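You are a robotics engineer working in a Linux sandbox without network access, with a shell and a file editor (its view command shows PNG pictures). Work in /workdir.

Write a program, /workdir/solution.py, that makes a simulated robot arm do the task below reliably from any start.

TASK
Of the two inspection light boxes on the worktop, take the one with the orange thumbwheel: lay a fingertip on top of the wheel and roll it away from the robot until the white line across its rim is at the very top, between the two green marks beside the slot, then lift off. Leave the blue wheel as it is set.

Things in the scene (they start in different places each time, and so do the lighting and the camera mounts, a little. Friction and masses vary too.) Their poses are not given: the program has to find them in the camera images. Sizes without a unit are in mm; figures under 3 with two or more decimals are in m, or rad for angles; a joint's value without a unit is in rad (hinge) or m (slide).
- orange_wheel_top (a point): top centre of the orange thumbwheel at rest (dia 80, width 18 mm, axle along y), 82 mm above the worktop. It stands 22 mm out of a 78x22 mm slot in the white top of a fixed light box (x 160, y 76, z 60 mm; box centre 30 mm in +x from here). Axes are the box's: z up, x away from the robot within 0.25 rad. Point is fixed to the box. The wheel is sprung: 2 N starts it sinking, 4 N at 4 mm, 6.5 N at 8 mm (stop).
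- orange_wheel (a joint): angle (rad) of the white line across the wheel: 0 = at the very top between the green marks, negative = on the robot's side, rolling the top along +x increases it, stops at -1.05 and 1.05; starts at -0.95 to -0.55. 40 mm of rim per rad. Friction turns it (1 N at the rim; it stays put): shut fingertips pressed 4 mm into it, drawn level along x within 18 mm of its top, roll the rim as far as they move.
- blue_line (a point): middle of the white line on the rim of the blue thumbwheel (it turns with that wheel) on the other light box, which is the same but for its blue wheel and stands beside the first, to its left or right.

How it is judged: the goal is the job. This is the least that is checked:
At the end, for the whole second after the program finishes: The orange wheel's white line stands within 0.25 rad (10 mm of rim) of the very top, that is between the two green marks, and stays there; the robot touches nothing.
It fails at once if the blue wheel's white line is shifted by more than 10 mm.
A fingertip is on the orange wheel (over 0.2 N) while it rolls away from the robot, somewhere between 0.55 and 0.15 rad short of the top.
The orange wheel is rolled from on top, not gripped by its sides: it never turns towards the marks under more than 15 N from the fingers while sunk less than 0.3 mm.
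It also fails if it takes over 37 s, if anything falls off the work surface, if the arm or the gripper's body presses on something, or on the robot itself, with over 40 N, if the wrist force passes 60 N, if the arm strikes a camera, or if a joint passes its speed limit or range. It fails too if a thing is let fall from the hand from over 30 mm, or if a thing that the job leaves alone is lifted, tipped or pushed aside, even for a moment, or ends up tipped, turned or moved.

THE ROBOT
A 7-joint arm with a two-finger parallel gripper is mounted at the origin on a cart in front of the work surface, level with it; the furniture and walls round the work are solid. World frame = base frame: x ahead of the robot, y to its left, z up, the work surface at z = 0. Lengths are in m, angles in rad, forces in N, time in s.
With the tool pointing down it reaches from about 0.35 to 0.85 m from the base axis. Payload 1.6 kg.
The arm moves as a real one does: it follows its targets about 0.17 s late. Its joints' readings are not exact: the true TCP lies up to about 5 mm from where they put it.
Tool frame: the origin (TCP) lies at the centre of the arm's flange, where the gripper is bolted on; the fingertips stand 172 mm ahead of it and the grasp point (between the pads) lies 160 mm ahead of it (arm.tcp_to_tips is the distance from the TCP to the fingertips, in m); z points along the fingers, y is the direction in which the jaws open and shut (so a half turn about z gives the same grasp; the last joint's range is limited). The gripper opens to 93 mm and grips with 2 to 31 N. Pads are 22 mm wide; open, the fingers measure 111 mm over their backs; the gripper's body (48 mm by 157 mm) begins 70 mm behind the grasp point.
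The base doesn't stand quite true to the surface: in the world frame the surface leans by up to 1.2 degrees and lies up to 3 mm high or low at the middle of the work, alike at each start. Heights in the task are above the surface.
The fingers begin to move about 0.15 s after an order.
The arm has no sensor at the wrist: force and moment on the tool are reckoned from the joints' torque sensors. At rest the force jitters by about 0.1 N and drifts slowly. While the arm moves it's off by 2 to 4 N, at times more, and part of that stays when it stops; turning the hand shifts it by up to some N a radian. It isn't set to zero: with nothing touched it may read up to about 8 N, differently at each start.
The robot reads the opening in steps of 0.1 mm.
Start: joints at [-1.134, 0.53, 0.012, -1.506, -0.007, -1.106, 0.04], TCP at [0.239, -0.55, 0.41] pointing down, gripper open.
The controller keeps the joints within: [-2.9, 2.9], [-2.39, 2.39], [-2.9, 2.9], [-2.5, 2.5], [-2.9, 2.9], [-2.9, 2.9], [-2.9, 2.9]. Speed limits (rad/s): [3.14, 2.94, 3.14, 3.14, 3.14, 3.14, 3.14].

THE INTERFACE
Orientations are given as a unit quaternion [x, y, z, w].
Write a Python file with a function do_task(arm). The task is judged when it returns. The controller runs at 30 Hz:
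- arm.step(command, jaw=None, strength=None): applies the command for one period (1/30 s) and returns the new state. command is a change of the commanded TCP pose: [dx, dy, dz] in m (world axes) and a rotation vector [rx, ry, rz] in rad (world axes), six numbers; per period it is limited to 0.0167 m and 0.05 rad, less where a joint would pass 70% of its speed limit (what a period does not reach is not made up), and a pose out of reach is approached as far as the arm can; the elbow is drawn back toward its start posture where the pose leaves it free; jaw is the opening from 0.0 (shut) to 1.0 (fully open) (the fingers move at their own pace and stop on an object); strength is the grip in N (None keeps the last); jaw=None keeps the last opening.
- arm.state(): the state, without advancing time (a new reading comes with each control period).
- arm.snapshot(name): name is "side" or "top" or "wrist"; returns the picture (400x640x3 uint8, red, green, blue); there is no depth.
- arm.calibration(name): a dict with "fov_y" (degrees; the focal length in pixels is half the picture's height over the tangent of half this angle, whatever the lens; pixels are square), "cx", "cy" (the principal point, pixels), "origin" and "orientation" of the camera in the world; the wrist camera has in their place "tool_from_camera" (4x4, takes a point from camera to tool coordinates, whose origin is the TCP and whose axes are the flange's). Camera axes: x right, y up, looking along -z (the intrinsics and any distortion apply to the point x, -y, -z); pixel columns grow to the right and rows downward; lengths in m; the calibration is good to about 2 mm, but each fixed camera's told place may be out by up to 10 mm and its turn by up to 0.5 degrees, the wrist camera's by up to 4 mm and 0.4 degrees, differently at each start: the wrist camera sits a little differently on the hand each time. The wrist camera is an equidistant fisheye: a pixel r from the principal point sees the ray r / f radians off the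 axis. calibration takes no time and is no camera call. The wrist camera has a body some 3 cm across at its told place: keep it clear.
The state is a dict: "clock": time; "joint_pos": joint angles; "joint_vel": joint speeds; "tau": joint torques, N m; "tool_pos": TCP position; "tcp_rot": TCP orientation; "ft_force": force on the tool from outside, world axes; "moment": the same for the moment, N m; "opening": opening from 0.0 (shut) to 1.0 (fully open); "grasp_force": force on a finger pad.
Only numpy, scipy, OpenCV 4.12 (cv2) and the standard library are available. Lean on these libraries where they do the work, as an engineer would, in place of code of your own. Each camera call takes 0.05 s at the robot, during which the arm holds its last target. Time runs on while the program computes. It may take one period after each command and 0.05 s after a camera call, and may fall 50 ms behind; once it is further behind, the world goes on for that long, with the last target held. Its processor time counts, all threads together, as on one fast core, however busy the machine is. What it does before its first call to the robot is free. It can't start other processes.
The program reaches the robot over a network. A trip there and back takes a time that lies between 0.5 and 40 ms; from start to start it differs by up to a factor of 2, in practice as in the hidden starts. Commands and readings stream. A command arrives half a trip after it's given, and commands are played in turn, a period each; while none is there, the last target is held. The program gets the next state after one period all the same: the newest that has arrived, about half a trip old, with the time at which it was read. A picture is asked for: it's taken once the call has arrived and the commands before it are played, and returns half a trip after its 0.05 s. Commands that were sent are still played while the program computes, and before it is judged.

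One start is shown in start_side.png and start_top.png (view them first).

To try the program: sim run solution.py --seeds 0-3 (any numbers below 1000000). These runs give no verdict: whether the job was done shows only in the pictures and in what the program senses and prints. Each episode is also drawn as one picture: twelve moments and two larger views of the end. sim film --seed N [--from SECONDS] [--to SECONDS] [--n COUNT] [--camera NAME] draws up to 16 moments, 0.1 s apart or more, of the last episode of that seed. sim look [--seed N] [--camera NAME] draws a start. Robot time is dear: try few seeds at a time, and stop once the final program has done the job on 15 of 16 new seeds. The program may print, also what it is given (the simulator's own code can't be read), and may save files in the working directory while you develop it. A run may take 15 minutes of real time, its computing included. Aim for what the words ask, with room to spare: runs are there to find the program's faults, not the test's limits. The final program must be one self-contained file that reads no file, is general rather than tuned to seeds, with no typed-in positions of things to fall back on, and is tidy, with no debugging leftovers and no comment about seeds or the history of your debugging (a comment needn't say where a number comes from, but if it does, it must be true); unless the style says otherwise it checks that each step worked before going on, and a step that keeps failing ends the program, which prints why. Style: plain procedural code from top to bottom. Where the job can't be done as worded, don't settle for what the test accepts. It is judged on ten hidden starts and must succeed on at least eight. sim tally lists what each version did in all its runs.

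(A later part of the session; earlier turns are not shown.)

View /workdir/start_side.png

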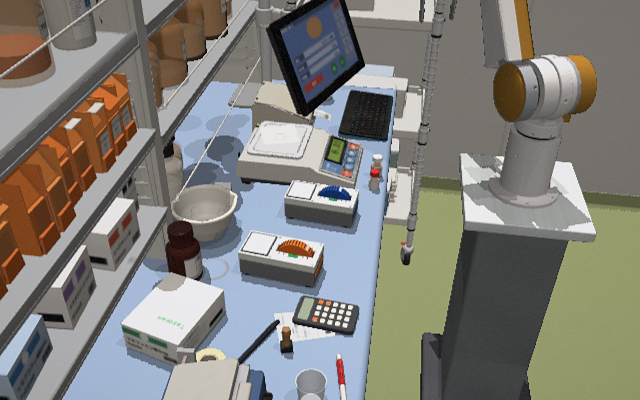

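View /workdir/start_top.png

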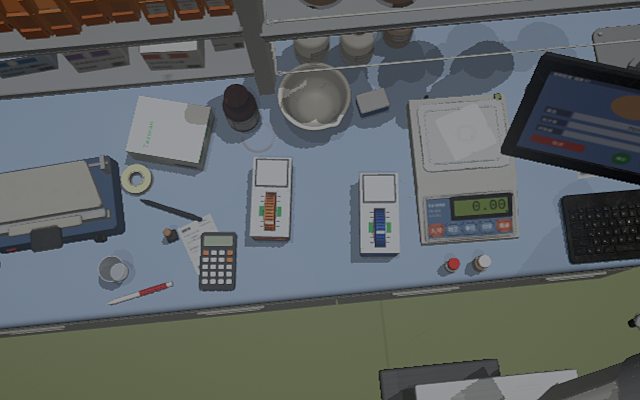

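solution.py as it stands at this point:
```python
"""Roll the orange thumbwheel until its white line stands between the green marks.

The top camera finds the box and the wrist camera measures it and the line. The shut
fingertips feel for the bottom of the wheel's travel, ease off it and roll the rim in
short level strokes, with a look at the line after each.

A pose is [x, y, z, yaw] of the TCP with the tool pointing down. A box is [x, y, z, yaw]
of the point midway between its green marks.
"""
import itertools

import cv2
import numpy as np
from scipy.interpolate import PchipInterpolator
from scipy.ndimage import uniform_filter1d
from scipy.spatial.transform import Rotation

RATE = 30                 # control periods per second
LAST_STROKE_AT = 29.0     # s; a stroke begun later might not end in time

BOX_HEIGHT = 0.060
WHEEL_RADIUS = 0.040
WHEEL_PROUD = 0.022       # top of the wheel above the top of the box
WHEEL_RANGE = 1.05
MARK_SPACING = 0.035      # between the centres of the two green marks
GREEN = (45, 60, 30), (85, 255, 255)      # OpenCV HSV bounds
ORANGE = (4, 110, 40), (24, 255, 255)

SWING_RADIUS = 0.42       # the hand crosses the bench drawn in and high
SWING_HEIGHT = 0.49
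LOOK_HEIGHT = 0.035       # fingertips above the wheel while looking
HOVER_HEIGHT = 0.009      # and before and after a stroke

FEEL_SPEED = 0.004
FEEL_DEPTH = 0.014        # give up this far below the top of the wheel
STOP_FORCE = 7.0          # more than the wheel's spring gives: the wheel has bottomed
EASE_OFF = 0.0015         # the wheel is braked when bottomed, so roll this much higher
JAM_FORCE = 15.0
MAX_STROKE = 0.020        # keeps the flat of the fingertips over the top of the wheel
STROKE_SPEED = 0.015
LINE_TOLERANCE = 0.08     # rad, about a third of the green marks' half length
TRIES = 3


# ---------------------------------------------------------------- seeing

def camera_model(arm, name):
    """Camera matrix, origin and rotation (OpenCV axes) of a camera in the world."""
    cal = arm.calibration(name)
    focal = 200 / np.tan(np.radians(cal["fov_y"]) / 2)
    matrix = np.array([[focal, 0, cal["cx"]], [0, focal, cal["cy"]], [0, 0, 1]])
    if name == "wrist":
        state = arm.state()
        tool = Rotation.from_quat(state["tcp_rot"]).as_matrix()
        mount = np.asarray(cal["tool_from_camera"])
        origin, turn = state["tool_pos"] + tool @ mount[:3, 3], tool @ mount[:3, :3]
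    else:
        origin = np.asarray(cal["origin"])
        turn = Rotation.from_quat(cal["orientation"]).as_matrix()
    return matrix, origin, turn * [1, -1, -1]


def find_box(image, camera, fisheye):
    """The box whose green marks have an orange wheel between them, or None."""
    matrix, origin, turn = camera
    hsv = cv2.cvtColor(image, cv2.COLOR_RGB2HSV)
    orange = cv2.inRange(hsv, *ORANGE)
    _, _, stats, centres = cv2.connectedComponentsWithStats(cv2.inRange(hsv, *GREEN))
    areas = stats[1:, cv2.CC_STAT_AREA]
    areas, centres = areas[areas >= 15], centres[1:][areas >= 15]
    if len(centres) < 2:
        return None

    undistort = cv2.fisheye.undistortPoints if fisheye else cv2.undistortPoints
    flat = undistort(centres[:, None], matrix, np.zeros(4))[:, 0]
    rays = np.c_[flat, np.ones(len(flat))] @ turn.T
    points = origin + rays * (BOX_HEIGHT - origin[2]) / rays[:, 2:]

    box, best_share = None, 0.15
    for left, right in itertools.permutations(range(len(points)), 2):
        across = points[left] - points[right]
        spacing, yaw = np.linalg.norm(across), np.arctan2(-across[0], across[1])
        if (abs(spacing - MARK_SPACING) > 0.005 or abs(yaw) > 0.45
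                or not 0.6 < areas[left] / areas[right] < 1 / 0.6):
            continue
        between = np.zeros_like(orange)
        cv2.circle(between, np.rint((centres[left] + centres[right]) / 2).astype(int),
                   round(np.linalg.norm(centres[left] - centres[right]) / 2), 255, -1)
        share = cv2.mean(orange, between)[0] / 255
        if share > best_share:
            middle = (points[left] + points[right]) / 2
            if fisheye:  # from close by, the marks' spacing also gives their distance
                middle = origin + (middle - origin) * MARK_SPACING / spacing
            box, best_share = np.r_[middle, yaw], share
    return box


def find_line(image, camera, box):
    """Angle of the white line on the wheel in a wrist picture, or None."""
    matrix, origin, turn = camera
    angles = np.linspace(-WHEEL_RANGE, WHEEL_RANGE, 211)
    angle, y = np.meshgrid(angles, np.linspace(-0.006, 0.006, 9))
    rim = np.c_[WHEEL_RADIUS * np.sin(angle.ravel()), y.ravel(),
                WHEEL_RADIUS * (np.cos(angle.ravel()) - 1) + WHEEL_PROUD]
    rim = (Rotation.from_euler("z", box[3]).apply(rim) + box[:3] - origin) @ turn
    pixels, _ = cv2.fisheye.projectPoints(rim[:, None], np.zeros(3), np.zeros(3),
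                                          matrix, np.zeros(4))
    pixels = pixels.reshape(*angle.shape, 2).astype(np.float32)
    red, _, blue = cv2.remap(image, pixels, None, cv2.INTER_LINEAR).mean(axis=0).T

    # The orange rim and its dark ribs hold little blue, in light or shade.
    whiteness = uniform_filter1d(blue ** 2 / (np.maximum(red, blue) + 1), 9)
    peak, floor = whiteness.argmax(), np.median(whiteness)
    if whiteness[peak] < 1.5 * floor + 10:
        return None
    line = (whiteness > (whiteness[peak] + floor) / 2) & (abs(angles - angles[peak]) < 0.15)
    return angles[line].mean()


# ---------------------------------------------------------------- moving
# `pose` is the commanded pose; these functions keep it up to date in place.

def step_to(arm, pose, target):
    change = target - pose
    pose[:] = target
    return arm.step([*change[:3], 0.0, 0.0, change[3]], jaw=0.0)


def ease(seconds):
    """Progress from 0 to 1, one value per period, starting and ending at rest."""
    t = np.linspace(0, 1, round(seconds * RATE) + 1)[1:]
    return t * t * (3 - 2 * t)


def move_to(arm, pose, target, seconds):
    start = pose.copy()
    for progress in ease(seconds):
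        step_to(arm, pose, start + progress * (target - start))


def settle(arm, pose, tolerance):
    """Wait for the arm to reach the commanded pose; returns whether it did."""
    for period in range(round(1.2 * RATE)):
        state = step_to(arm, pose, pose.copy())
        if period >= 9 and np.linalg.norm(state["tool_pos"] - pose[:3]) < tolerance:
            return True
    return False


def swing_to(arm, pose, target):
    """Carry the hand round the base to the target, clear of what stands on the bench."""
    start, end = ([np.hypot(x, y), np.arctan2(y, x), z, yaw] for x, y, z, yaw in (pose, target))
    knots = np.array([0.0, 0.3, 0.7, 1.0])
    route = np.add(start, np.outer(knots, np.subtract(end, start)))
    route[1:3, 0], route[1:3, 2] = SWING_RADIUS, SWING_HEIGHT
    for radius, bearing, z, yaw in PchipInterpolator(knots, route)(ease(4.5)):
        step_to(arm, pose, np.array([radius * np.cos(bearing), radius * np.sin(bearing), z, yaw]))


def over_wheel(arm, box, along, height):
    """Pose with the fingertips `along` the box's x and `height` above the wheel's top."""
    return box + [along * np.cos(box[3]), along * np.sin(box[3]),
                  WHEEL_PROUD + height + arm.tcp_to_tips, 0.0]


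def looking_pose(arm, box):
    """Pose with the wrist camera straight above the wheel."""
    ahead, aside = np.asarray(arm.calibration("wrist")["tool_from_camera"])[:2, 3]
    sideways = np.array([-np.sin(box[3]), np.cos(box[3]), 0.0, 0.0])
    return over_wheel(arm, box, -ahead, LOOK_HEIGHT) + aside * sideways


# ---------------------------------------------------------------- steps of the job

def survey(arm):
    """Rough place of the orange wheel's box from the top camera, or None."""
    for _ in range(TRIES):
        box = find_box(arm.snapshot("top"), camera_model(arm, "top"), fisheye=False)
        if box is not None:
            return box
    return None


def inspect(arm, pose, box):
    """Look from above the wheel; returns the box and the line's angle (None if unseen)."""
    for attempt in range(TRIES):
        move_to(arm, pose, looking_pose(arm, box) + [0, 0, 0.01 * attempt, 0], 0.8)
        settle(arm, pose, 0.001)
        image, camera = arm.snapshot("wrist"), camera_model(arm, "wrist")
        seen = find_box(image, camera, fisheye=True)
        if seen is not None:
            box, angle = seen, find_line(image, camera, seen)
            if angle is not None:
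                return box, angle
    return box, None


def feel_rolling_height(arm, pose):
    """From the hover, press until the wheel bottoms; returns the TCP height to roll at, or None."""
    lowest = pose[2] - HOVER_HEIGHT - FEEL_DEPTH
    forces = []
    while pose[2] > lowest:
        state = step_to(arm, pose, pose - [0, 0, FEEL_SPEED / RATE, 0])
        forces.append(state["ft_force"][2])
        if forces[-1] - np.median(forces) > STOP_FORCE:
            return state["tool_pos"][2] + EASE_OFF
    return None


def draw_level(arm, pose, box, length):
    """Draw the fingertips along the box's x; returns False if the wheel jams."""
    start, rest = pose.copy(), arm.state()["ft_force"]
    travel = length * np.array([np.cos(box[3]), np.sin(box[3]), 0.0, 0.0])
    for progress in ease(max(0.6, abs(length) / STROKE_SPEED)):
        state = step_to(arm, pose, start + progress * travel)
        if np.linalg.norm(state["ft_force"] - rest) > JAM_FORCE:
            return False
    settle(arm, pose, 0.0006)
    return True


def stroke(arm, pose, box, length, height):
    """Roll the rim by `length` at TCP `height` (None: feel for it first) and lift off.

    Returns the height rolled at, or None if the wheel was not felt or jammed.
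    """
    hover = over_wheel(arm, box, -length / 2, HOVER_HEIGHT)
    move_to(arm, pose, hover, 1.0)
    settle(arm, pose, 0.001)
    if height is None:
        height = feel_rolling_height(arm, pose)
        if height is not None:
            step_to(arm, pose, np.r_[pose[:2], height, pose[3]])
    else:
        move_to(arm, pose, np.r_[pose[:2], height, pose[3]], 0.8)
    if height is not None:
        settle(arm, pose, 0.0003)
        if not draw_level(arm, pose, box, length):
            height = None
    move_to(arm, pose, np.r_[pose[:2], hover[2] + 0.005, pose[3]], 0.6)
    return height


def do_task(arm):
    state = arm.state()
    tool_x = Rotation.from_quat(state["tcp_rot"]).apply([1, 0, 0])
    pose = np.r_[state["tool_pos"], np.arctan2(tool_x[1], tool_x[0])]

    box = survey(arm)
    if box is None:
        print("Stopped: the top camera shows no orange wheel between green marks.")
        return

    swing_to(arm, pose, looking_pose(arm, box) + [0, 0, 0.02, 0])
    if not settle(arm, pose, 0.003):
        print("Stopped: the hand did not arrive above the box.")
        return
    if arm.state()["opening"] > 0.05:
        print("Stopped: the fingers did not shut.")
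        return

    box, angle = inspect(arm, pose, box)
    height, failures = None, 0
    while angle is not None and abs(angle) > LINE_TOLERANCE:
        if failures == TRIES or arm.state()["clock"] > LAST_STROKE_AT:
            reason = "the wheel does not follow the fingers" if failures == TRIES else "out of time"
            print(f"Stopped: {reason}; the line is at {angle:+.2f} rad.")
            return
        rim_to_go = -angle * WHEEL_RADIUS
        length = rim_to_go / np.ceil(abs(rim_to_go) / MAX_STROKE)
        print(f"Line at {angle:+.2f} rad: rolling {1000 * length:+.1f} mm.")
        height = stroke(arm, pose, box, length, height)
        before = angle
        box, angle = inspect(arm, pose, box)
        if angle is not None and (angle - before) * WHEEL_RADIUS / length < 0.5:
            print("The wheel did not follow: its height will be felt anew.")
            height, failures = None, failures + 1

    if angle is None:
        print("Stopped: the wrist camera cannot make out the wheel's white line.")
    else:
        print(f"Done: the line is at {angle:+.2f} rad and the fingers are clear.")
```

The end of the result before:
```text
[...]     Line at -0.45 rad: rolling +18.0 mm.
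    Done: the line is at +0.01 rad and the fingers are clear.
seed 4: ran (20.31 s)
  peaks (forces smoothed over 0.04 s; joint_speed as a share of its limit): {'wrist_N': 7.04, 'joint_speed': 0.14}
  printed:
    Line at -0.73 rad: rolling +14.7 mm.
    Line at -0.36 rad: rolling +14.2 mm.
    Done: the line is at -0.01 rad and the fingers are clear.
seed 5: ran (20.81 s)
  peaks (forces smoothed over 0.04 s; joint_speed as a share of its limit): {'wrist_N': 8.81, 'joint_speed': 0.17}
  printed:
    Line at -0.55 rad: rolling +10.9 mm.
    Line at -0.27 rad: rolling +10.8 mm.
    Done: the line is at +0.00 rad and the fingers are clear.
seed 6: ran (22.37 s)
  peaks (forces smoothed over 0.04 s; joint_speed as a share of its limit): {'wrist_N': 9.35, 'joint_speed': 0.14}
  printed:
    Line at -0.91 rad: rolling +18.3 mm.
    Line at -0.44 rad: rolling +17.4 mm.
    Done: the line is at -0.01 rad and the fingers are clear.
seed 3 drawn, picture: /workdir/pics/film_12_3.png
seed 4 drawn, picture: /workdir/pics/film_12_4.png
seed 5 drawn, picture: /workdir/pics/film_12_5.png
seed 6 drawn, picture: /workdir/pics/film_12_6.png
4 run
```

```bash
cd /workdir; cat > c.py <<'E'
import pickle,glob,numpy as np,cv2,sys
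rows=[]
for f in sorted(glob.glob('d/r_*'))[-int(sys.argv[1]):]:
    log,pics=pickle.load(open(f,'rb'))
    w=[p[3] for p in pics if p[0]=='wrist']
    rows.append(np.vstack([cv2.resize(i[20:220,240:400],None,fx=2,fy=2) for i in (w[0],w[-1])]))
    print([round(p[2]['clock'],1) for p in pics])
cv2.imwrite('d/a.png',np.hstack(rows)[...,::-1])
for c,s in log[170::4]: print(round(s['clock'],2),(np.array(c[:3])*1e3).round(2),(s['tool_pos']*1e3).round(1),s['ft_force'].round(1))
E
python3 c.py 4
```

View /workdir/d/a.png

View /workdir/pics/film_12_4.png

```text
[0.1, 6.1, 15.3, 21.1]
[0.1, 6.1, 13.4, 19.0]
[0.1, 6.1, 14.1, 19.5]
[0.1, 6.1, 15.3, 21.1]
5.78 [0. 0. 0.] [412.  213.9 290.2] [-7.1  4.2  1.8]
5.91 [0. 0. 0.] [411.6 213.6 288.5] [-6.   3.9  1.5]
6.04 [0. 0. 0.] [411.4 213.5 288.4] [-6.1  4.5  0.9]
6.28 [ 1.21 -0.28 -0.6 ] [411.8 213.8 288.6] [-6.1  4.5  1.2]
6.41 [ 2.21 -0.51 -1.09] [413.1 213.6 288.1] [-7.7  4.   0.4]
6.54 [ 2.78 -0.64 -1.37] [418.3 212.8 285.6] [-9.3  3.4  0.2]
6.67 [ 2.94 -0.68 -1.45] [427.4 210.8 280.8] [-8.3  4.1  0.2]
6.81 [ 2.68 -0.62 -1.32] [438.5 207.9 275.1] [-7.1  5.1  0.8]
6.94 [ 2.   -0.46 -0.99] [450.  205.1 269.4] [-6.9  4.7  1.2]
7.08 [ 0.9  -0.21 -0.44] [460.2 202.7 264.4] [-9.2  4.3  0.7]
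7.21 [0. 0. 0.] [467.4 201.  260.9] [-8.   2.5  1.9]
7.34 [0. 0. 0.] [470.3 200.1 259.6] [-7.7  3.9  2.1]
7.47 [0. 0. 0.] [470.8 199.5 259.8] [-7.5  3.8  1.7]
7.61 [ 0.    0.   -0.13] [470.9 199.9 259.9] [-7.2  3.4  1.9]
7.74 [ 0.    0.   -0.13] [470.8 200.1 259.4] [-6.4  4.   2. ]
7.88 [ 0.    0.   -0.13] [470.7 200.1 258.7] [-6.6  4.4  2. ]
8.01 [ 0.    0.   -0.13] [470.8 200.2 258.1] [-6.5  4.   2.4]
8.14 [ 0.    0.   -0.13] [470.8 200.2 257.6] [-7.2  3.5  2.4]
8.28 [ 0.    0.   -0.13] [470.8 200.2 257.1] [-6.8  3.9  2.2]
8.41 [ 0.    0.   -0.13] [470.8 200.2 256.6] [-6.9  4.1  2.1]
8.54 [ 0.    0.   -0.13] [470.8 200.2 256. ] [-6.8  4.2  2.3]
8.68 [ 0.    0.   -0.13] [470.8 200.2 255.5] [-6.9  4.8  2.2]
8.81 [ 0.    0.   -0.13] [470.8 200.2 255. ] [-7.1  4.6  2.4]
8.94 [ 0.    0.   -0.13] [470.8 200.2 254.4] [-6.9  4.4  2.4]
9.07 [ 0.    0.   -0.13] [470.8 200.2 253.9] [-6.4  4.7  2.4]
9.21 [ 0.    0.   -0.13] [470.8 200.2 253.4] [-6.8  4.   1.6]
9.34 [ 0.    0.   -0.13] [470.8 200.2 252.8] [-6.3  3.1  1.7]
9.47 [ 0.    0.   -0.13] [470.8 200.2 252.3] [-6.3  2.5  1.6]
9.61 [ 0.    0.   -0.13] [470.8 200.2 251.8] [-5.8  2.6  2.2]
9.74 [ 0.    0.   -0.13] [470.8 200.2 251.2] [-5.8  2.7  1.9]
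9.88 [ 0.    0.   -0.13] [470.8 200.2 250.7] [-6.1  3.   1.8]
10.01 [ 0.    0.   -0.13] [470.8 200.2 250.2] [-6.2  3.8  1.5]
10.14 [ 0.    0.   -0.13] [470.8 200.2 249.6] [-6.5  4.2  2.2]
10.28 [ 0.    0.   -0.13] [470.8 200.2 249.1] [-6.1  3.9  2.2]
10.41 [ 0.    0.   -0.13] [470.8 200.2 248.6] [-7.   3.5  2.5]
10.54 [ 0.    0.   -0.13] [470.9 200.2 248.1] [-7.   3.8  3.8]
10.68 [ 0.    0.   -0.13] [470.9 200.2 247.6] [-7.8  3.8  4.6]
10.81 [ 0.    0.   -0.13] [470.9 200.2 247.1] [-8.1  3.9  4.7]
10.94 [ 0.    0.   -0.13] [470.9 200.2 246.5] [-8.7  3.5  4.9]
11.07 [ 0.    0.   -0.13] [470.9 200.2 246. ] [-8.5  3.4  5. ]
11.21 [ 0.    0.   -0.13] [470.9 200.2 245.5] [-8.4  3.2  6.9]
11.34 [ 0.    0.   -0.13] [470.9 200.2 245.2] [-9.1  3.1 10.1]
11.47 [0. 0. 0.] [470.9 200.2 245. ] [-10.    3.   11.3]
11.61 [0. 0. 0.] [470.9 200.2 245.6] [-7.7  3.2  4.6]
11.74 [0. 0. 0.] [470.9 200.2 246.1] [-7.5  3.1  4.5]
11.88 [0. 0. 0.] [470.9 200.2 246.4] [-7.5  3.   3.9]
12.01 [ 0.25 -0.01  0.  ] [470.9 200.2 246.5] [-7.7  3.3  3.8]
12.14 [ 0.48 -0.03  0.  ] [471.  200.2 246.7] [-8.5  3.1  3.2]
12.28 [ 0.63 -0.04  0.  ] [471.8 200.3 247.1] [-8.7  1.6  3.2]
12.41 [ 0.72 -0.04  0.  ] [473.8 200.4 247. ] [-9.9  1.5  4.5]
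12.54 [ 0.74 -0.04  0.  ] [476.6 200.  246.8] [-8.   1.4  5.3]
12.68 [ 0.69 -0.04  0.  ] [479.7 199.7 246.8] [-8.6  2.2  3.1]
12.81 [ 0.57 -0.03  0.  ] [482.6 199.4 246.8] [-8.4  2.3  2.5]
12.94 [ 0.37 -0.02  0.  ] [485.2 199.3 246.7] [-8.2  4.2  2.7]
13.07 [ 0.12 -0.01  0.  ] [487.3 199.2 246.7] [-8.4  3.6  1.7]
13.21 [0. 0. 0.] [488.6 199.2 246.7] [-7.9  3.5  2. ]
13.34 [0. 0. 0.] [489.  199.2 246.7] [-7.7  2.8  2.1]
13.47 [0.   0.   0.16] [489.  199.2 246.7] [-8.   2.6  1.9]
13.61 [0.   0.   1.11] [489.1 199.2 246.7] [-7.9  2.7  2.1]
13.74 [0.   0.   1.48] [489.3 199.  247.7] [-6.5  3.5  0.7]
13.88 [0.   0.   1.26] [489.2 198.8 252.1] [-6.2  2.  -0.7]
14.01 [0.   0.   0.45] [489.2 199.  258.3] [-6.3  2.8 -1.2]
14.14 [-1.89  0.37  0.49] [489.2 199.2 263.1] [-6.6  3.5 -0.8]
14.28 [-4.01  0.77  1.04] [488.3 199.7 264.9] [-5.9  3.7 -1.4]
14.41 [-5.    0.96  1.29] [479.3 201.1 266.5] [-5.4  4.4  1.4]
14.54 [-4.86  0.94  1.25] [462.6 204.3 271. ] [-5.9  2.9  0.3]
14.68 [-3.59  0.69  0.93] [443.2 208.3 276.8] [-4.1  2.4  0.1]
14.81 [-1.19  0.23  0.31] [425.  211.9 281.7] [-4.9  2.6  0.8]
14.94 [0. 0. 0.] [412.5 214.2 284.9] [-5.8  4.7  1. ]
15.07 [0. 0. 0.] [408.7 215.  285.7] [-5.2  3.2  0.1]
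15.3 [ 0.2  -0.05 -0.08] [408.2 214.6 285.5] [-4.8  3.2  0.4]
15.43 [ 1.6  -0.38 -0.66] [408.1 214.6 285.4] [-4.4  3.6  0.7]
15.57 [ 2.55 -0.6  -1.05] [409.3 214.2 284.3] [-6.5  4.   1.2]
15.7 [ 3.05 -0.72 -1.25] [416.6 212.6 281.8] [-6.4  5.4  1.3]
15.83 [ 3.11 -0.73 -1.28] [427.2 210.3 277.3] [-5.6  3.6  0.1]
15.97 [ 2.71 -0.64 -1.12] [439.3 207.4 272.2] [-8.2  2.8 -0.2]
16.1 [ 1.88 -0.44 -0.77] [451.3 204.5 267.3] [-8.7  4.5  1.5]
16.23 [ 0.59 -0.14 -0.24] [461.4 202.1 263.1] [-7.9  3.4  2.4]
16.37 [0. 0. 0.] [468.  200.5 260.4] [-8.2  3.8  1.7]
16.5 [0. 0. 0.] [470.  200.  259.7] [-7.2  3.5  1.2]
16.63 [ 0.    0.   -0.07] [470.2 200.1 259.9] [-7.   3.5  0.9]
16.77 [ 0.    0.   -0.49] [470.3 200.2 259.9] [-6.9  3.   0.8]
16.9 [ 0.    0.   -0.74] [470.4 200.2 259.4] [-7.   3.   0.9]
17.03 [ 0.    0.   -0.81] [471.  200.2 257.4] [-6.1  2.8  0.9]
17.17 [ 0.   0.  -0.7] [470.9 200.2 254.2] [-6.7  4.4  1.5]
17.3 [ 0.   0.  -0.4] [470.7 200.1 250.8] [-7.3  4.5  0.7]
17.43 [0. 0. 0.] [470.6 200.  248.2] [-6.4  4.9  2.5]
17.57 [0. 0. 0.] [470.6 200.  247.1] [-6.9  4.4  3.2]
17.7 [0. 0. 0.] [470.6 200.  246.9] [-7.   4.4  2.8]
17.83 [ 0.2  -0.01  0.  ] [470.6 200.  246.9] [-7.   4.1  2.8]
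17.97 [ 0.45 -0.03  0.  ] [470.6 200.  246.7] [-6.8  4.4  2.8]
18.1 [ 0.63 -0.04  0.  ] [470.9 199.9 246.4] [-8.2  5.1  2.7]
18.23 [ 0.72 -0.04  0.  ] [472.9 199.8 246.5] [-8.8  5.2  3.9]
18.37 [ 0.74 -0.04  0.  ] [475.8 199.6 246.6] [-9.7  4.2  3.8]
18.5 [ 0.68 -0.04  0.  ] [478.8 199.5 246.6] [-9.3  3.9  3.8]
18.63 [ 0.55 -0.03  0.  ] [481.7 199.3 246.6] [-9.9  4.2  3.4]
18.77 [ 0.33 -0.02  0.  ] [484.4 199.2 246.7] [-8.9  3.3  2.8]
18.9 [ 0.04 -0.    0.  ] [486.4 199.1 246.7] [-8.9  2.9  2.4]
19.03 [0. 0. 0.] [487.5 199.  246.7] [-9.1  3.4  2.8]
19.17 [0. 0. 0.] [487.8 199.  246.7] [-8.6  3.7  2.9]
19.3 [0.   0.   0.46] [487.8 199.  246.7] [-8.5  3.8  3. ]
19.43 [0.   0.   1.27] [487.8 199.  246.8] [-8.   3.6  3.1]
19.57 [0.   0.   1.49] [487.9 199.1 248.5] [-7.   3.3  1. ]
19.7 [0.   0.   1.12] [487.8 199.1 253.7] [-6.1  2.7 -0.3]
19.83 [0.   0.   0.16] [488.  199.  259.9] [-6.5  3.4  1.1]
19.97 [-2.52  0.49  0.65] [488.1 198.7 263.9] [-6.3  4.4  0.5]
20.1 [-4.34  0.84  1.13] [485.9 199.6 265.4] [-5.3  4.4  0.1]
20.23 [-5.04  0.98  1.31] [474.5 201.6 267.5] [-5.3  3.7  1. ]
20.37 [-4.62  0.9   1.2 ] [456.9 205.1 272.7] [-5.9  3.2 -0.5]
20.5 [-3.08  0.6   0.8 ] [437.4 209.1 278.4] [-6.9  1.9  1.1]
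20.63 [-0.41  0.08  0.11] [420.3 212.5 282.9] [-5.8  3.1  0.1]
20.77 [0. 0. 0.] [410.  214.5 285.5] [-5.7  3.7  0.2]
20.9 [0. 0. 0.] [407.7 214.9 285.8] [-5.6  3.5  0.1]
```

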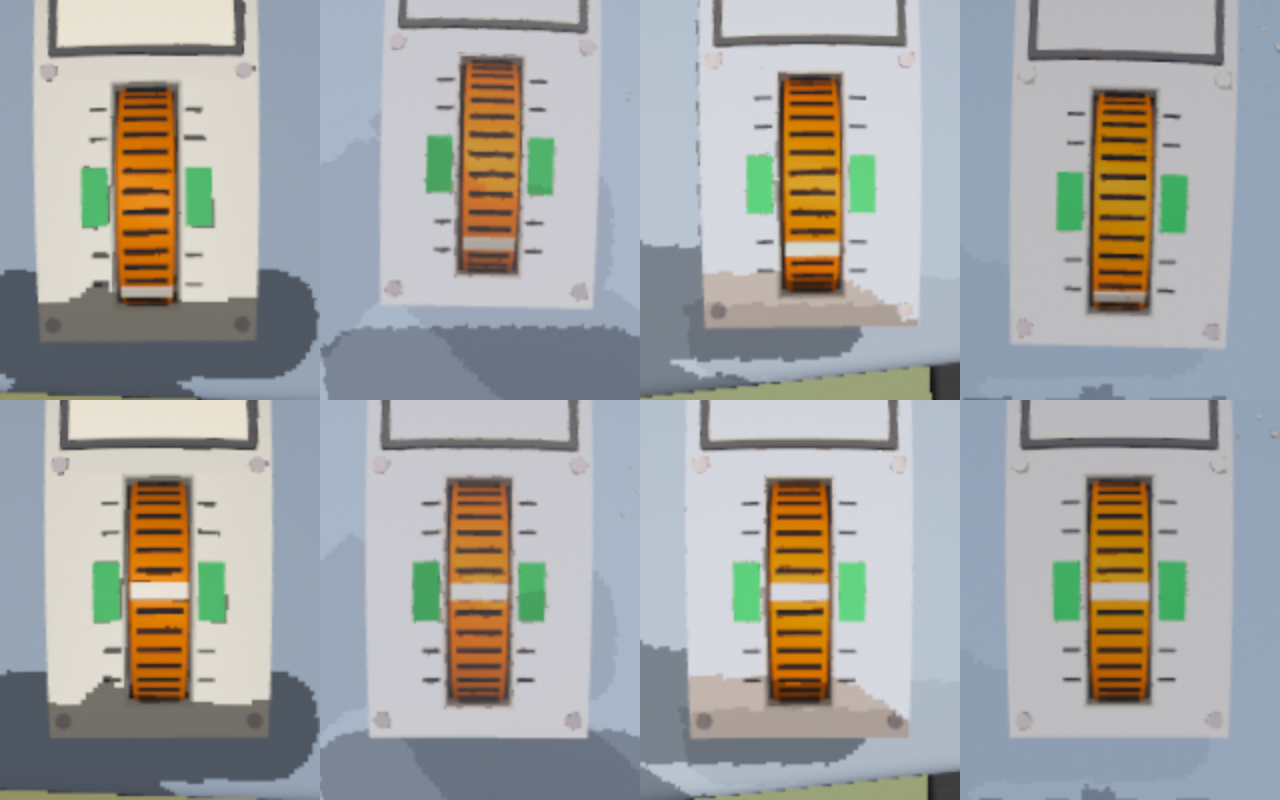

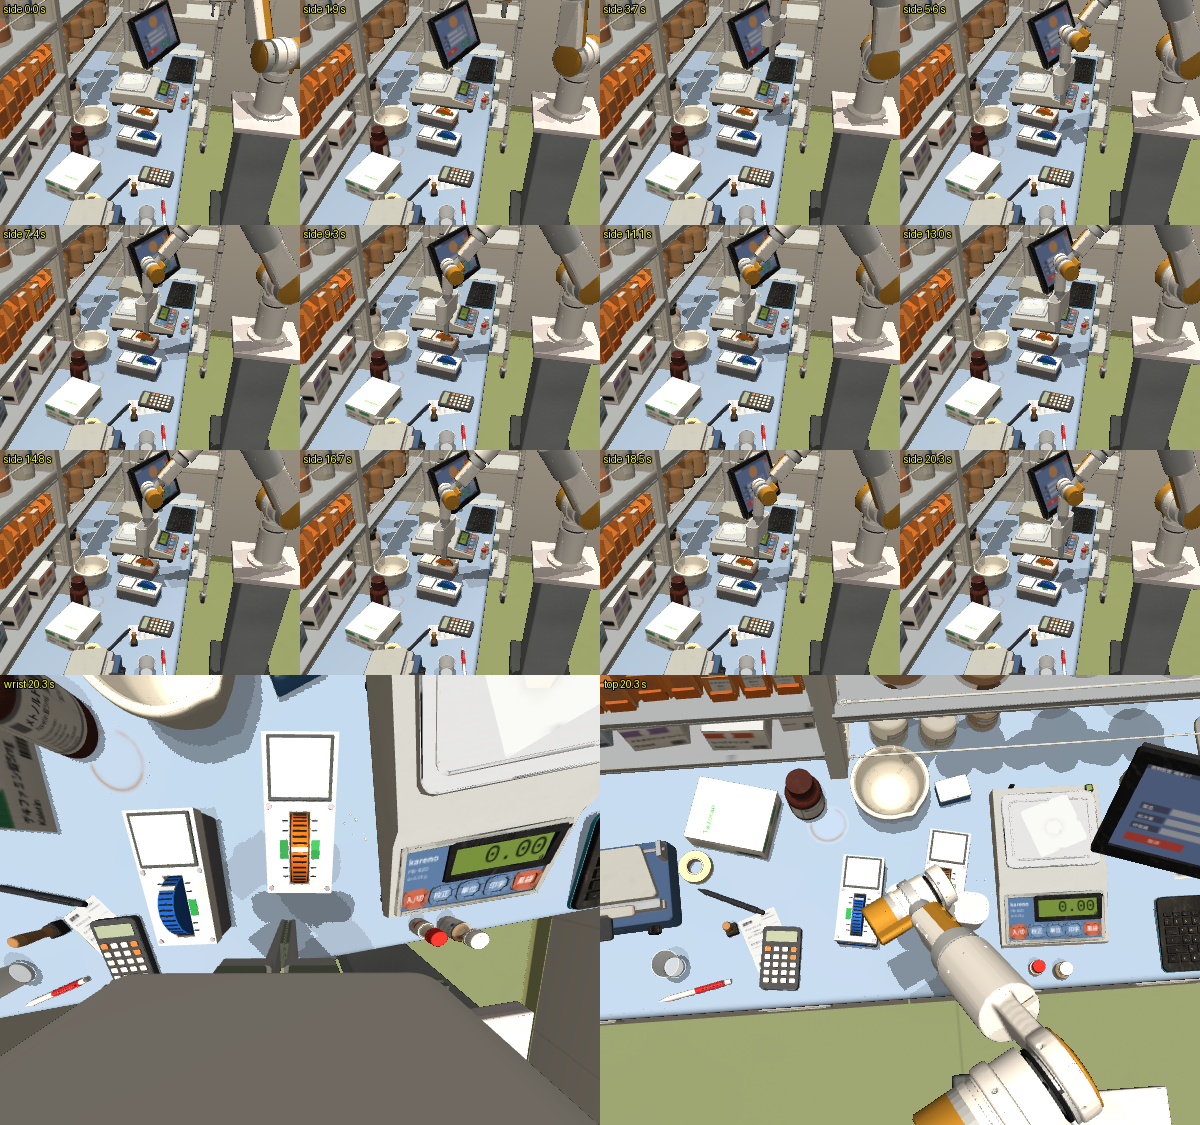

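```bash
cd /workdir; python3 - <<'E'
s=open('solution.py').read()
s=s.replace("LAST_STROKE_AT = 29.0     # s; a stroke begun later might not end in time\n","TIME_LIMIT = 37.0\nSTROKE_TIME = 7.5         # allowance for a stroke and the look after it\nFEEL_TIME = 4.5           # and for feeling for the wheel's height\n")
s=s.replace("(4, 110, 40), (24, 255, 255)","(3, 90, 30), (30, 255, 255)")
s=s.replace('''        if failures == TRIES or arm.state()["clock"] > LAST_STROKE_AT:
            reason = "the wheel does not follow the fingers" if failures == TRIES else "out of time"
            print(f"Stopped: {reason}; the line is at {angle:+.2f} rad.")
            return
''','''        if failures == TRIES:
            print(f"Stopped: the wheel does not follow the fingers; line at {angle:+.2f} rad.")
            return
        if arm.state()["clock"] + STROKE_TIME + (FEEL_TIME if height is None else 0) > TIME_LIMIT:
            print(f"Stopped: no time for another stroke; line at {angle:+.2f} rad.")
            return
''')
s=s.replace('''        height = stroke(arm, pose, box, length, height)
''','''        height = stroke(arm, pose, box, length, height)
        if height is None:
            print("The wheel was not felt, or it jammed.")
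''')
open('solution.py','w').write(s)
E
cat > t2.py <<'E'
import pickle,glob,numpy as np,cv2
src=open('solution.py').read().replace("    if whiteness[peak] <","    global M; M=(round(whiteness[peak]),round(floor),round(whiteness[abs(angles-angles[peak])>.18].max()))\n    if whiteness[peak] <").replace("        if share > best_share:","        SH.append((round(share,2),int(areas[left]),int(areas[right]),round(spacing*1e3,1)))\n        if share > best_share:")
SH=[];exec(src)
class A:
    def __init__(s,c,st=None): s.c=c;s.s=st
    def calibration(s,n): return s.c
    def state(s): return s.s
P=[]
for f in sorted(glob.glob('d/r_*')): P+=pickle.load(open(f,'rb'))[1][:2]
for f in sorted(glob.glob('d/q_*')):
    D=pickle.load(open(f,'rb')); P+=[('top',D['top'][0],None,D['top'][1]),('wrist',D['wc'],D['w'][1][1],D['w'][1][2])]
for n,c,st,im in P:
    for g in (1,.55,1.4):
        SH.clear(); i=cv2.convertScaleAbs(im,alpha=g); cam=camera_model(A(c,st),n); b=find_box(i,cam,n=='wrist')
        print(n,g,b.round(4),SH,(round(find_line(i,cam,b),2),M) if n=='wrist' else '')
E
python3 t2.py | sed 's/np.float64//g'
```

```text
top 1 [0.4353 0.3634 0.06   0.0404] [(0.0, 39, 42, (35.0)), (0.67, 44, 42, (34.7))] 
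top 0.55 [0.4353 0.3634 0.06   0.0404] [(0.0, 39, 42, (35.0)), (0.6, 44, 42, (34.7))] 
top 1.4 [0.4353 0.3634 0.06   0.0404] [(0.0, 39, 42, (35.0)), (0.67, 44, 42, (34.7))] 
wrist 1 [0.4324 0.3674 0.0586 0.0422] [(0.64, 382, 383, (34.8))] ((-0.9), (152, 7, 12))
wrist 0.55 [0.4324 0.3674 0.0587 0.0418] [(0.64, 382, 384, (34.8))] ((-0.9), (83, 4, 7))
wrist 1.4 [0.4324 0.3674 0.0587 0.0422] [(0.64, 381, 382, (34.8))] ((-0.9), (216, 9, 18))
top 1 [ 0.5185  0.2189  0.06   -0.1817] [(0.68, 47, 46, (34.3)), (0.0, 44, 43, (35.2))] 
top 0.55 [ 0.5185  0.2189  0.06   -0.1817] [(0.66, 47, 46, (34.3)), (0.0, 44, 43, (35.2))] 
top 1.4 [ 0.5185  0.2189  0.06   -0.1817] [(0.68, 47, 46, (34.3)), (0.0, 44, 43, (35.2))] 
wrist 1 [ 0.5262  0.2137  0.0513 -0.1899] [(0.6, 354, 354, (33.6))] ((-0.74), (144, 25, 36))
wrist 0.55 [ 0.5262  0.2137  0.0511 -0.1889] [(0.6, 353, 353, (33.6))] ((-0.74), (78, 14, 20))
wrist 1.4 [ 0.5262  0.2137  0.0512 -0.1897] [(0.6, 353, 354, (33.6))] ((-0.74), (202, 35, 51))
top 1 [ 0.4296  0.3713  0.06   -0.1155] [(0.01, 45, 41, (34.4)), (0.68, 47, 44, (34.2))] 
top 0.55 [ 0.4296  0.3713  0.06   -0.1155] [(0.01, 45, 41, (34.4)), (0.64, 47, 44, (34.2))] 
top 1.4 [ 0.4295  0.3714  0.06   -0.11  ] [(0.01, 45, 41, (34.4)), (0.68, 48, 44, (34.3))] 
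wrist 1 [ 0.431   0.3672  0.0566 -0.0937] [(0.65, 384, 370, (34.4))] ((-0.55), (196, 5, 13))
wrist 0.55 [ 0.431   0.3672  0.0565 -0.0943] [(0.66, 382, 370, (34.4))] ((-0.55), (107, 3, 7))
wrist 1.4 [ 0.4309  0.3671  0.0543 -0.1051] [(0.65, 363, 344, (34.1))] ((-0.55), (254, 8, 19))
top 1 [ 0.4845  0.2004  0.06   -0.0316] [(0.0, 45, 42, (35.1)), (0.57, 45, 44, (35.1))] 
top 0.55 [ 0.4846  0.2003  0.06   -0.0347] [(0.0, 45, 41, (35.2)), (0.57, 46, 42, (35.2))] 
top 1.4 [ 0.4845  0.2004  0.06   -0.0316] [(0.0, 45, 42, (35.1)), (0.57, 45, 44, (35.1))] 
wrist 1 [ 0.48    0.1997  0.057  -0.0556] [(0.62, 391, 382, (34.5))] ((-0.91), (127, 6, 12))
wrist 0.55 [ 0.48    0.1997  0.057  -0.0558] [(0.62, 392, 385, (34.5))] ((-0.91), (70, 3, 6))
wrist 1.4 [ 0.48    0.1997  0.057  -0.0556] [(0.62, 391, 382, (34.5))] ((-0.91), (179, 8, 17))
top 1 [0.4526 0.3771 0.06   0.2098] [(0.0, 54, 47, (34.4)), (0.69, 51, 43, (34.3))] 
top 0.55 [0.4527 0.3772 0.06   0.2159] [(0.0, 53, 47, (34.3)), (0.68, 51, 45, (34.2))] 
top 1.4 [0.4525 0.3771 0.06   0.2155] [(0.0, 54, 47, (34.4)), (0.69, 52, 43, (34.3))] 
wrist 1 [0.4544 0.3639 0.0556 0.2312] [(0.64, 340, 334, (34.3))] ((-0.96), (144, 32, 45))
wrist 0.55 [0.4544 0.3638 0.0555 0.2336] [(0.64, 339, 334, (34.3))] ((-0.95), (79, 17, 25))
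wrist 1.4 [0.4544 0.3639 0.0557 0.2372] [(0.64, 338, 329, (34.3))] ((-0.95), (214, 47, 64))
top 1 [ 0.4626  0.2077  0.06   -0.2164] [(0.0, 37, 38, (34.8)), (0.7, 41, 39, (34.7))] 
Traceback (most recent call last):
  File "/workdir/t2.py", line 15, in <module>
    print(n,g,b.round(4),SH,(round(find_line(i,cam,b),2),M) if n=='wrist' else '')
              ^^^^^^^
AttributeError: 'NoneType' object has no attribute 'round'
```

```bash
cd /workdir; sed -i 's/GREEN = (45, 60, 30)/GREEN = (45, 60, 18)/; s/(3, 90, 30)/(3, 90, 18)/' solution.py; python3 t2.py | sed 's/np.float64//g' | cut -c1-150 && sim run solution.py --seeds 100-107
```

```text
top 1 [0.4353 0.3634 0.06   0.0404] [(0.0, 39, 42, (35.0)), (0.67, 44, 42, (34.7))] 
top 0.55 [0.4353 0.3634 0.06   0.0404] [(0.0, 39, 42, (35.0)), (0.67, 44, 42, (34.7))] 
top 1.4 [0.4353 0.3634 0.06   0.0404] [(0.0, 39, 42, (35.0)), (0.67, 44, 42, (34.7))] 
wrist 1 [0.4324 0.3674 0.0586 0.0422] [(0.64, 382, 383, (34.8))] ((-0.9), (152, 7, 12))
wrist 0.55 [0.4324 0.3674 0.0587 0.0418] [(0.64, 382, 384, (34.8))] ((-0.9), (83, 4, 7))
wrist 1.4 [0.4324 0.3674 0.0587 0.0422] [(0.64, 381, 382, (34.8))] ((-0.9), (216, 9, 18))
top 1 [ 0.5185  0.2189  0.06   -0.1817] [(0.68, 47, 46, (34.3)), (0.0, 44, 43, (35.2))] 
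top 0.55 [ 0.5185  0.2189  0.06   -0.1817] [(0.68, 47, 46, (34.3)), (0.0, 44, 43, (35.2))] 
top 1.4 [ 0.5185  0.2189  0.06   -0.1817] [(0.68, 47, 46, (34.3)), (0.0, 44, 43, (35.2))] 
wrist 1 [ 0.5262  0.2137  0.0513 -0.1899] [(0.6, 354, 354, (33.6))] ((-0.74), (144, 25, 36))
wrist 0.55 [ 0.5262  0.2137  0.0511 -0.1889] [(0.6, 353, 353, (33.6))] ((-0.74), (78, 14, 20))
wrist 1.4 [ 0.5262  0.2137  0.0512 -0.1897] [(0.6, 353, 354, (33.6))] ((-0.74), (202, 35, 51))
top 1 [ 0.4296  0.3713  0.06   -0.1155] [(0.01, 45, 41, (34.4)), (0.68, 47, 44, (34.2))] 
top 0.55 [ 0.4296  0.3713  0.06   -0.1155] [(0.01, 45, 41, (34.4)), (0.67, 47, 44, (34.2))] 
top 1.4 [ 0.4295  0.3714  0.06   -0.11  ] [(0.01, 45, 41, (34.4)), (0.68, 48, 44, (34.3))] 
wrist 1 [ 0.431   0.3672  0.0566 -0.0937] [(0.65, 384, 370, (34.4))] ((-0.55), (196, 5, 13))
wrist 0.55 [ 0.431   0.3672  0.0565 -0.0943] [(0.66, 382, 370, (34.4))] ((-0.55), (107, 3, 7))
wrist 1.4 [ 0.4309  0.3671  0.0543 -0.1051] [(0.65, 363, 344, (34.1))] ((-0.55), (254, 8, 19))
top 1 [ 0.4845  0.2004  0.06   -0.0316] [(0.0, 45, 42, (35.1)), (0.57, 45, 44, (35.1))] 
top 0.55 [ 0.4846  0.2003  0.06   -0.0347] [(0.0, 45, 41, (35.2)), (0.57, 46, 42, (35.2))] 
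top 1.4 [ 0.4845  0.2004  0.06   -0.0316] [(0.0, 45, 42, (35.1)), (0.57, 45, 44, (35.1))] 
wrist 1 [ 0.48    0.1997  0.057  -0.0556] [(0.62, 391, 382, (34.5))] ((-0.91), (127, 6, 12))
wrist 0.55 [ 0.48    0.1997  0.057  -0.0558] [(0.62, 392, 385, (34.5))] ((-0.91), (70, 3, 6))
wrist 1.4 [ 0.48    0.1997  0.057  -0.0556] [(0.62, 391, 382, (34.5))] ((-0.91), (179, 8, 17))
top 1 [0.4526 0.3771 0.06   0.2098] [(0.0, 54, 47, (34.4)), (0.69, 51, 43, (34.3))] 
top 0.55 [0.4527 0.3772 0.06   0.2159] [(0.0, 53, 47, (34.3)), (0.7, 51, 45, (34.2))] 
top 1.4 [0.4525 0.3771 0.06   0.2155] [(0.0, 54, 47, (34.4)), (0.69, 52, 43, (34.3))] 
wrist 1 [0.4544 0.3639 0.0556 0.2312] [(0.64, 340, 334, (34.3))] ((-0.96), (144, 32, 45))
wrist 0.55 [0.4544 0.3638 0.0555 0.2336] [(0.64, 339, 334, (34.3))] ((-0.95), (79, 17, 25))
wrist 1.4 [0.4544 0.3639 0.0557 0.2372] [(0.64, 338, 329, (34.3))] ((-0.95), (214, 47, 64))
top 1 [ 0.4626  0.2077  0.06   -0.2164] [(0.0, 37, 38, (34.8)), (0.7, 41, 39, (34.7))] 
top 0.55 [ 0.4627  0.2076  0.06   -0.2107] [(0.0, 38, 39, (34.6)), (0.7, 41, 38, (34.8))] 
top 1.4 [ 0.4626  0.2076  0.06   -0.2047] [(0.0, 37, 38, (34.8)), (0.7, 40, 38, (34.7))] 
wrist 1 [ 0.4472  0.2019  0.0546 -0.1916] [(0.69, 307, 322, (34.2))] ((-0.7), (160, 4, 7))
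wrist 0.55 [ 0.4472  0.2019  0.0545 -0.1934] [(0.69, 305, 322, (34.1))] ((-0.7), (88, 2, 4))
wrist 1.4 [ 0.4472  0.2018  0.0542 -0.1958] [(0.69, 302, 322, (34.1))] ((-0.7), (235, 5, 10))
seed 100: ran (21.73 s)
  peaks (forces smoothed over 0.04 s; joint_speed as a share of its limit): {'wrist_N': 11.59, 'joint_speed': 0.14}
  printed:
    Line at -0.89 rad: rolling +17.7 mm.
    Line at -0.42 rad: rolling +16.8 mm.
    Done: the line is at -0.01 rad and the fingers are clear.
seed 101: ran (22.07 s)
  peaks (forces smoothed over 0.04 s; joint_speed as a share of its limit): {'wrist_N': 9.18, 'joint_speed': 0.17}
  printed:
    Line at -0.89 rad: rolling +17.8 mm.
    Line at -0.41 rad: rolling +16.2 mm.
    Done: the line is at -0.01 rad and the fingers are clear.
seed 102: ran (20.71 s)
  peaks (forces smoothed over 0.04 s; joint_speed as a share of its limit): {'wrist_N': 9.23, 'joint_speed': 0.14}
  printed:
    Line at -0.88 rad: rolling +17.5 mm.
    Line at -0.41 rad: rolling +16.2 mm.
    Done: the line is at -0.01 rad and the fingers are clear.
seed 103: ran (21.82 s)
  peaks (forces smoothed over 0.04 s; joint_speed as a share of its limit): {'wrist_N': 8.38, 'joint_speed': 0.16}
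  printed:
    Line at -0.78 rad: rolling +15.6 mm.
    Line at -0.39 rad: rolling +15.4 mm.
    Done: the line is at +0.01 rad and the fingers are clear.
seed 104: ran (21.06 s)
  peaks (forces smoothed over 0.04 s; joint_speed as a share of its limit): {'wrist_N': 7.38, 'joint_speed': 0.14}
  printed:
    Line at -0.63 rad: rolling +12.5 mm.
    Line at -0.31 rad: rolling +12.2 mm.
    Done: the line is at -0.01 rad and the fingers are clear.
seed 105: ran (21.94 s)
  peaks (forces smoothed over 0.04 s; joint_speed as a share of its limit): {'wrist_N': 8.59, 'joint_speed': 0.14}
  printed:
    Line at -0.84 rad: rolling +16.8 mm.
    Line at -0.42 rad: rolling +16.6 mm.
    Done: the line is at -0.01 rad and the fingers are clear.
seed 106: ran (22.81 s)
  peaks (forces smoothed over 0.04 s; joint_speed as a share of its limit): {'wrist_N': 8.84, 'joint_speed': 0.16}
  printed:
    Line at -0.95 rad: rolling +18.9 mm.
    Line at -0.46 rad: rolling +18.4 mm.
    Done: the line is at -0.01 rad and the fingers are clear.
seed 107: ran (20.62 s, 0.11 s of it while the program computed)
  peaks (forces smoothed over 0.04 s; joint_speed as a share of its limit): {'wrist_N': 9.21, 'joint_speed': 0.14}
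  printed:
    Line at -0.63 rad: rolling +12.5 mm.
    Line at -0.31 rad: rolling +12.2 mm.
    Done: the line is at -0.02 rad and the fingers are clear.
seed 100 drawn, picture: /workdir/pics/film_20_100.png
seed 101 drawn, picture: /workdir/pics/film_20_101.png
seed 102 drawn, picture: /workdir/pics/film_20_102.png
seed 103 drawn, picture: /workdir/pics/film_20_103.png
seed 104 drawn, picture: /workdir/pics/film_20_104.png
seed 105 drawn, picture: /workdir/pics/film_20_105.png
seed 106 drawn, picture: /workdir/pics/film_20_106.png
seed 107 drawn, picture: /workdir/pics/film_20_107.png
8 run
```

```bash
cd /workdir; sim run solution.py --seeds 108-115 | grep -v drawn; sim tally; python3 - <<'E'
import cv2,glob,numpy as np
T=[]
for s in range(100,116):
    im=cv2.imread(glob.glob(f'/workdir/pics/film_*_{s}.png')[0]); t=im[720:980,60:540].copy(); cv2.putText(t,str(s),(5,25),0,.8,(0,0,255),2); T.append(t)
cv2.imwrite('/workdir/d/a.png',np.vstack([np.hstack(T[i:i+4]) for i in range(0,16,4)]))
E
```

View /workdir/d/a.png

```text
seed 108: ran (20.78 s)
  peaks (forces smoothed over 0.04 s; joint_speed as a share of its limit): {'wrist_N': 9.6, 'joint_speed': 0.13}
  printed:
    Line at -0.71 rad: rolling +14.1 mm.
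    Line at -0.34 rad: rolling +13.4 mm.
    Done: the line is at -0.01 rad and the fingers are clear.
seed 109: ran (21.32 s)
  peaks (forces smoothed over 0.04 s; joint_speed as a share of its limit): {'wrist_N': 8.75, 'joint_speed': 0.16}
  printed:
    Line at -0.55 rad: rolling +11.0 mm.
    Line at -0.28 rad: rolling +11.2 mm.
    Done: the line is at -0.01 rad and the fingers are clear.
seed 110: ran (22.47 s)
  peaks (forces smoothed over 0.04 s; joint_speed as a share of its limit): {'wrist_N': 9.36, 'joint_speed': 0.17}
  printed:
    Line at -0.77 rad: rolling +15.4 mm.
    Line at -0.38 rad: rolling +15.2 mm.
    Done: the line is at -0.01 rad and the fingers are clear.
seed 111: ran (21.67 s)
  peaks (forces smoothed over 0.04 s; joint_speed as a share of its limit): {'wrist_N': 9.45, 'joint_speed': 0.15}
  printed:
    Line at -0.90 rad: rolling +17.9 mm.
    Line at -0.41 rad: rolling +16.4 mm.
    Done: the line is at -0.02 rad and the fingers are clear.
seed 112: ran (21.04 s)
  peaks (forces smoothed over 0.04 s; joint_speed as a share of its limit): {'wrist_N': 9.98, 'joint_speed': 0.15}
  printed:
    Line at -0.67 rad: rolling +13.3 mm.
    Line at -0.32 rad: rolling +12.8 mm.
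    Done: the line is at +0.00 rad and the fingers are clear.
seed 113: ran (20.82 s)
  peaks (forces smoothed over 0.04 s; joint_speed as a share of its limit): {'wrist_N': 9.08, 'joint_speed': 0.15}
  printed:
    Line at -0.67 rad: rolling +13.5 mm.
    Line at -0.33 rad: rolling +13.0 mm.
    Done: the line is at -0.01 rad and the fingers are clear.
seed 114: ran (21.41 s)
  peaks (forces smoothed over 0.04 s; joint_speed as a share of its limit): {'wrist_N': 8.44, 'joint_speed': 0.16}
  printed:
    Line at -0.91 rad: rolling +18.2 mm.
    Line at -0.44 rad: rolling +17.6 mm.
    Done: the line is at -0.02 rad and the fingers are clear.
seed 115: ran (20.71 s)
  peaks (forces smoothed over 0.04 s; joint_speed as a share of its limit): {'wrist_N': 9.73, 'joint_speed': 0.16}
  printed:
    Line at -0.79 rad: rolling +15.7 mm.
    Line at -0.38 rad: rolling +15.2 mm.
    Done: the line is at -0.02 rad and the fingers are clear.
8 run
version 1, probe.py: 4 runs, on seeds 0-3; peak wrist force 0 N, highest fall 0 mm, largest shift of a thing to be left alone 0 mm
version 2, probe.py: 2 runs, on seeds 0-1; peak wrist force 15 N, highest fall 0 mm, largest shift of a thing to be left alone 0 mm
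version 3, probe.py: 2 runs, on seeds 1-2; peak wrist force 19 N, highest fall 0 mm, largest shift of a thing to be left alone 0 mm
version 4, logged.py: 4 runs, on seeds 3-6; peak wrist force 9 N, highest fall 0 mm, largest shift of a thing to be left alone 0 mm
version 5, solution.py as it stands: 16 runs, on seeds 100-115; peak wrist force 12 N, highest fall 0 mm, largest shift of a thing to be left alone 0 mm
```

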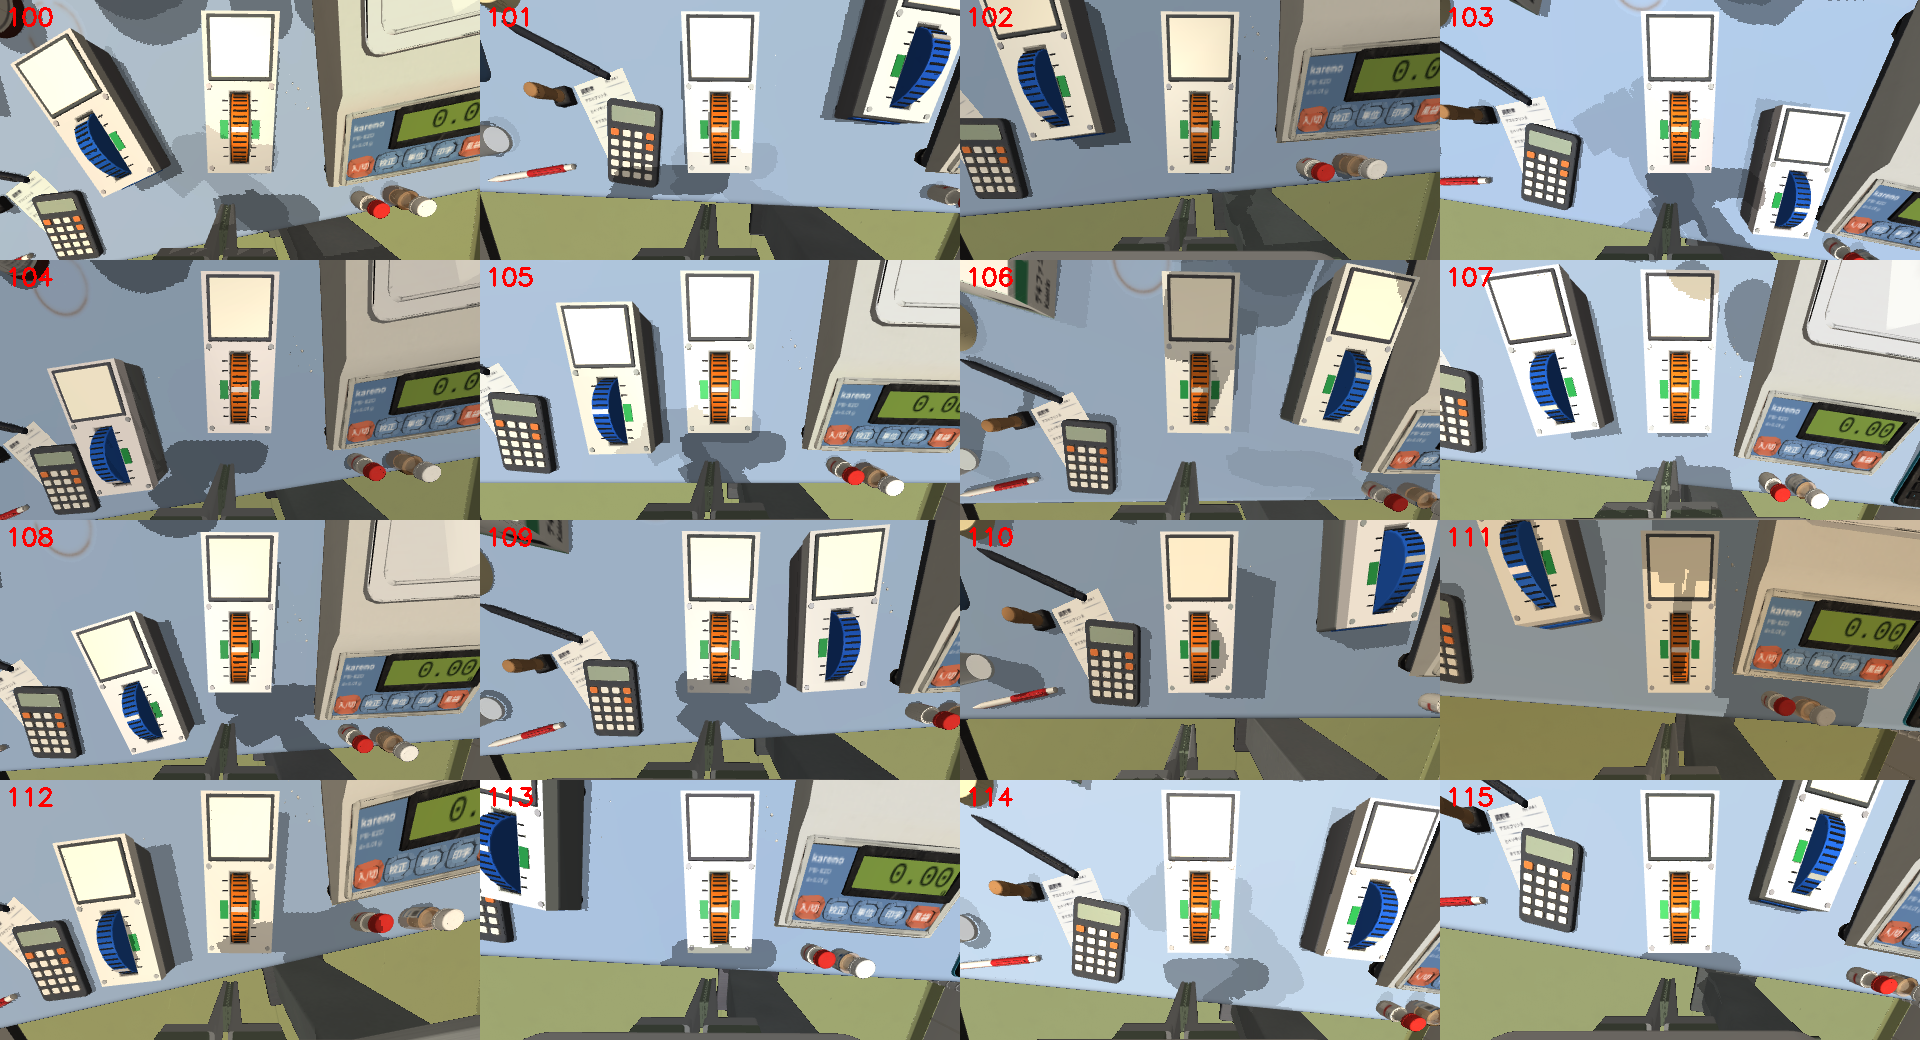

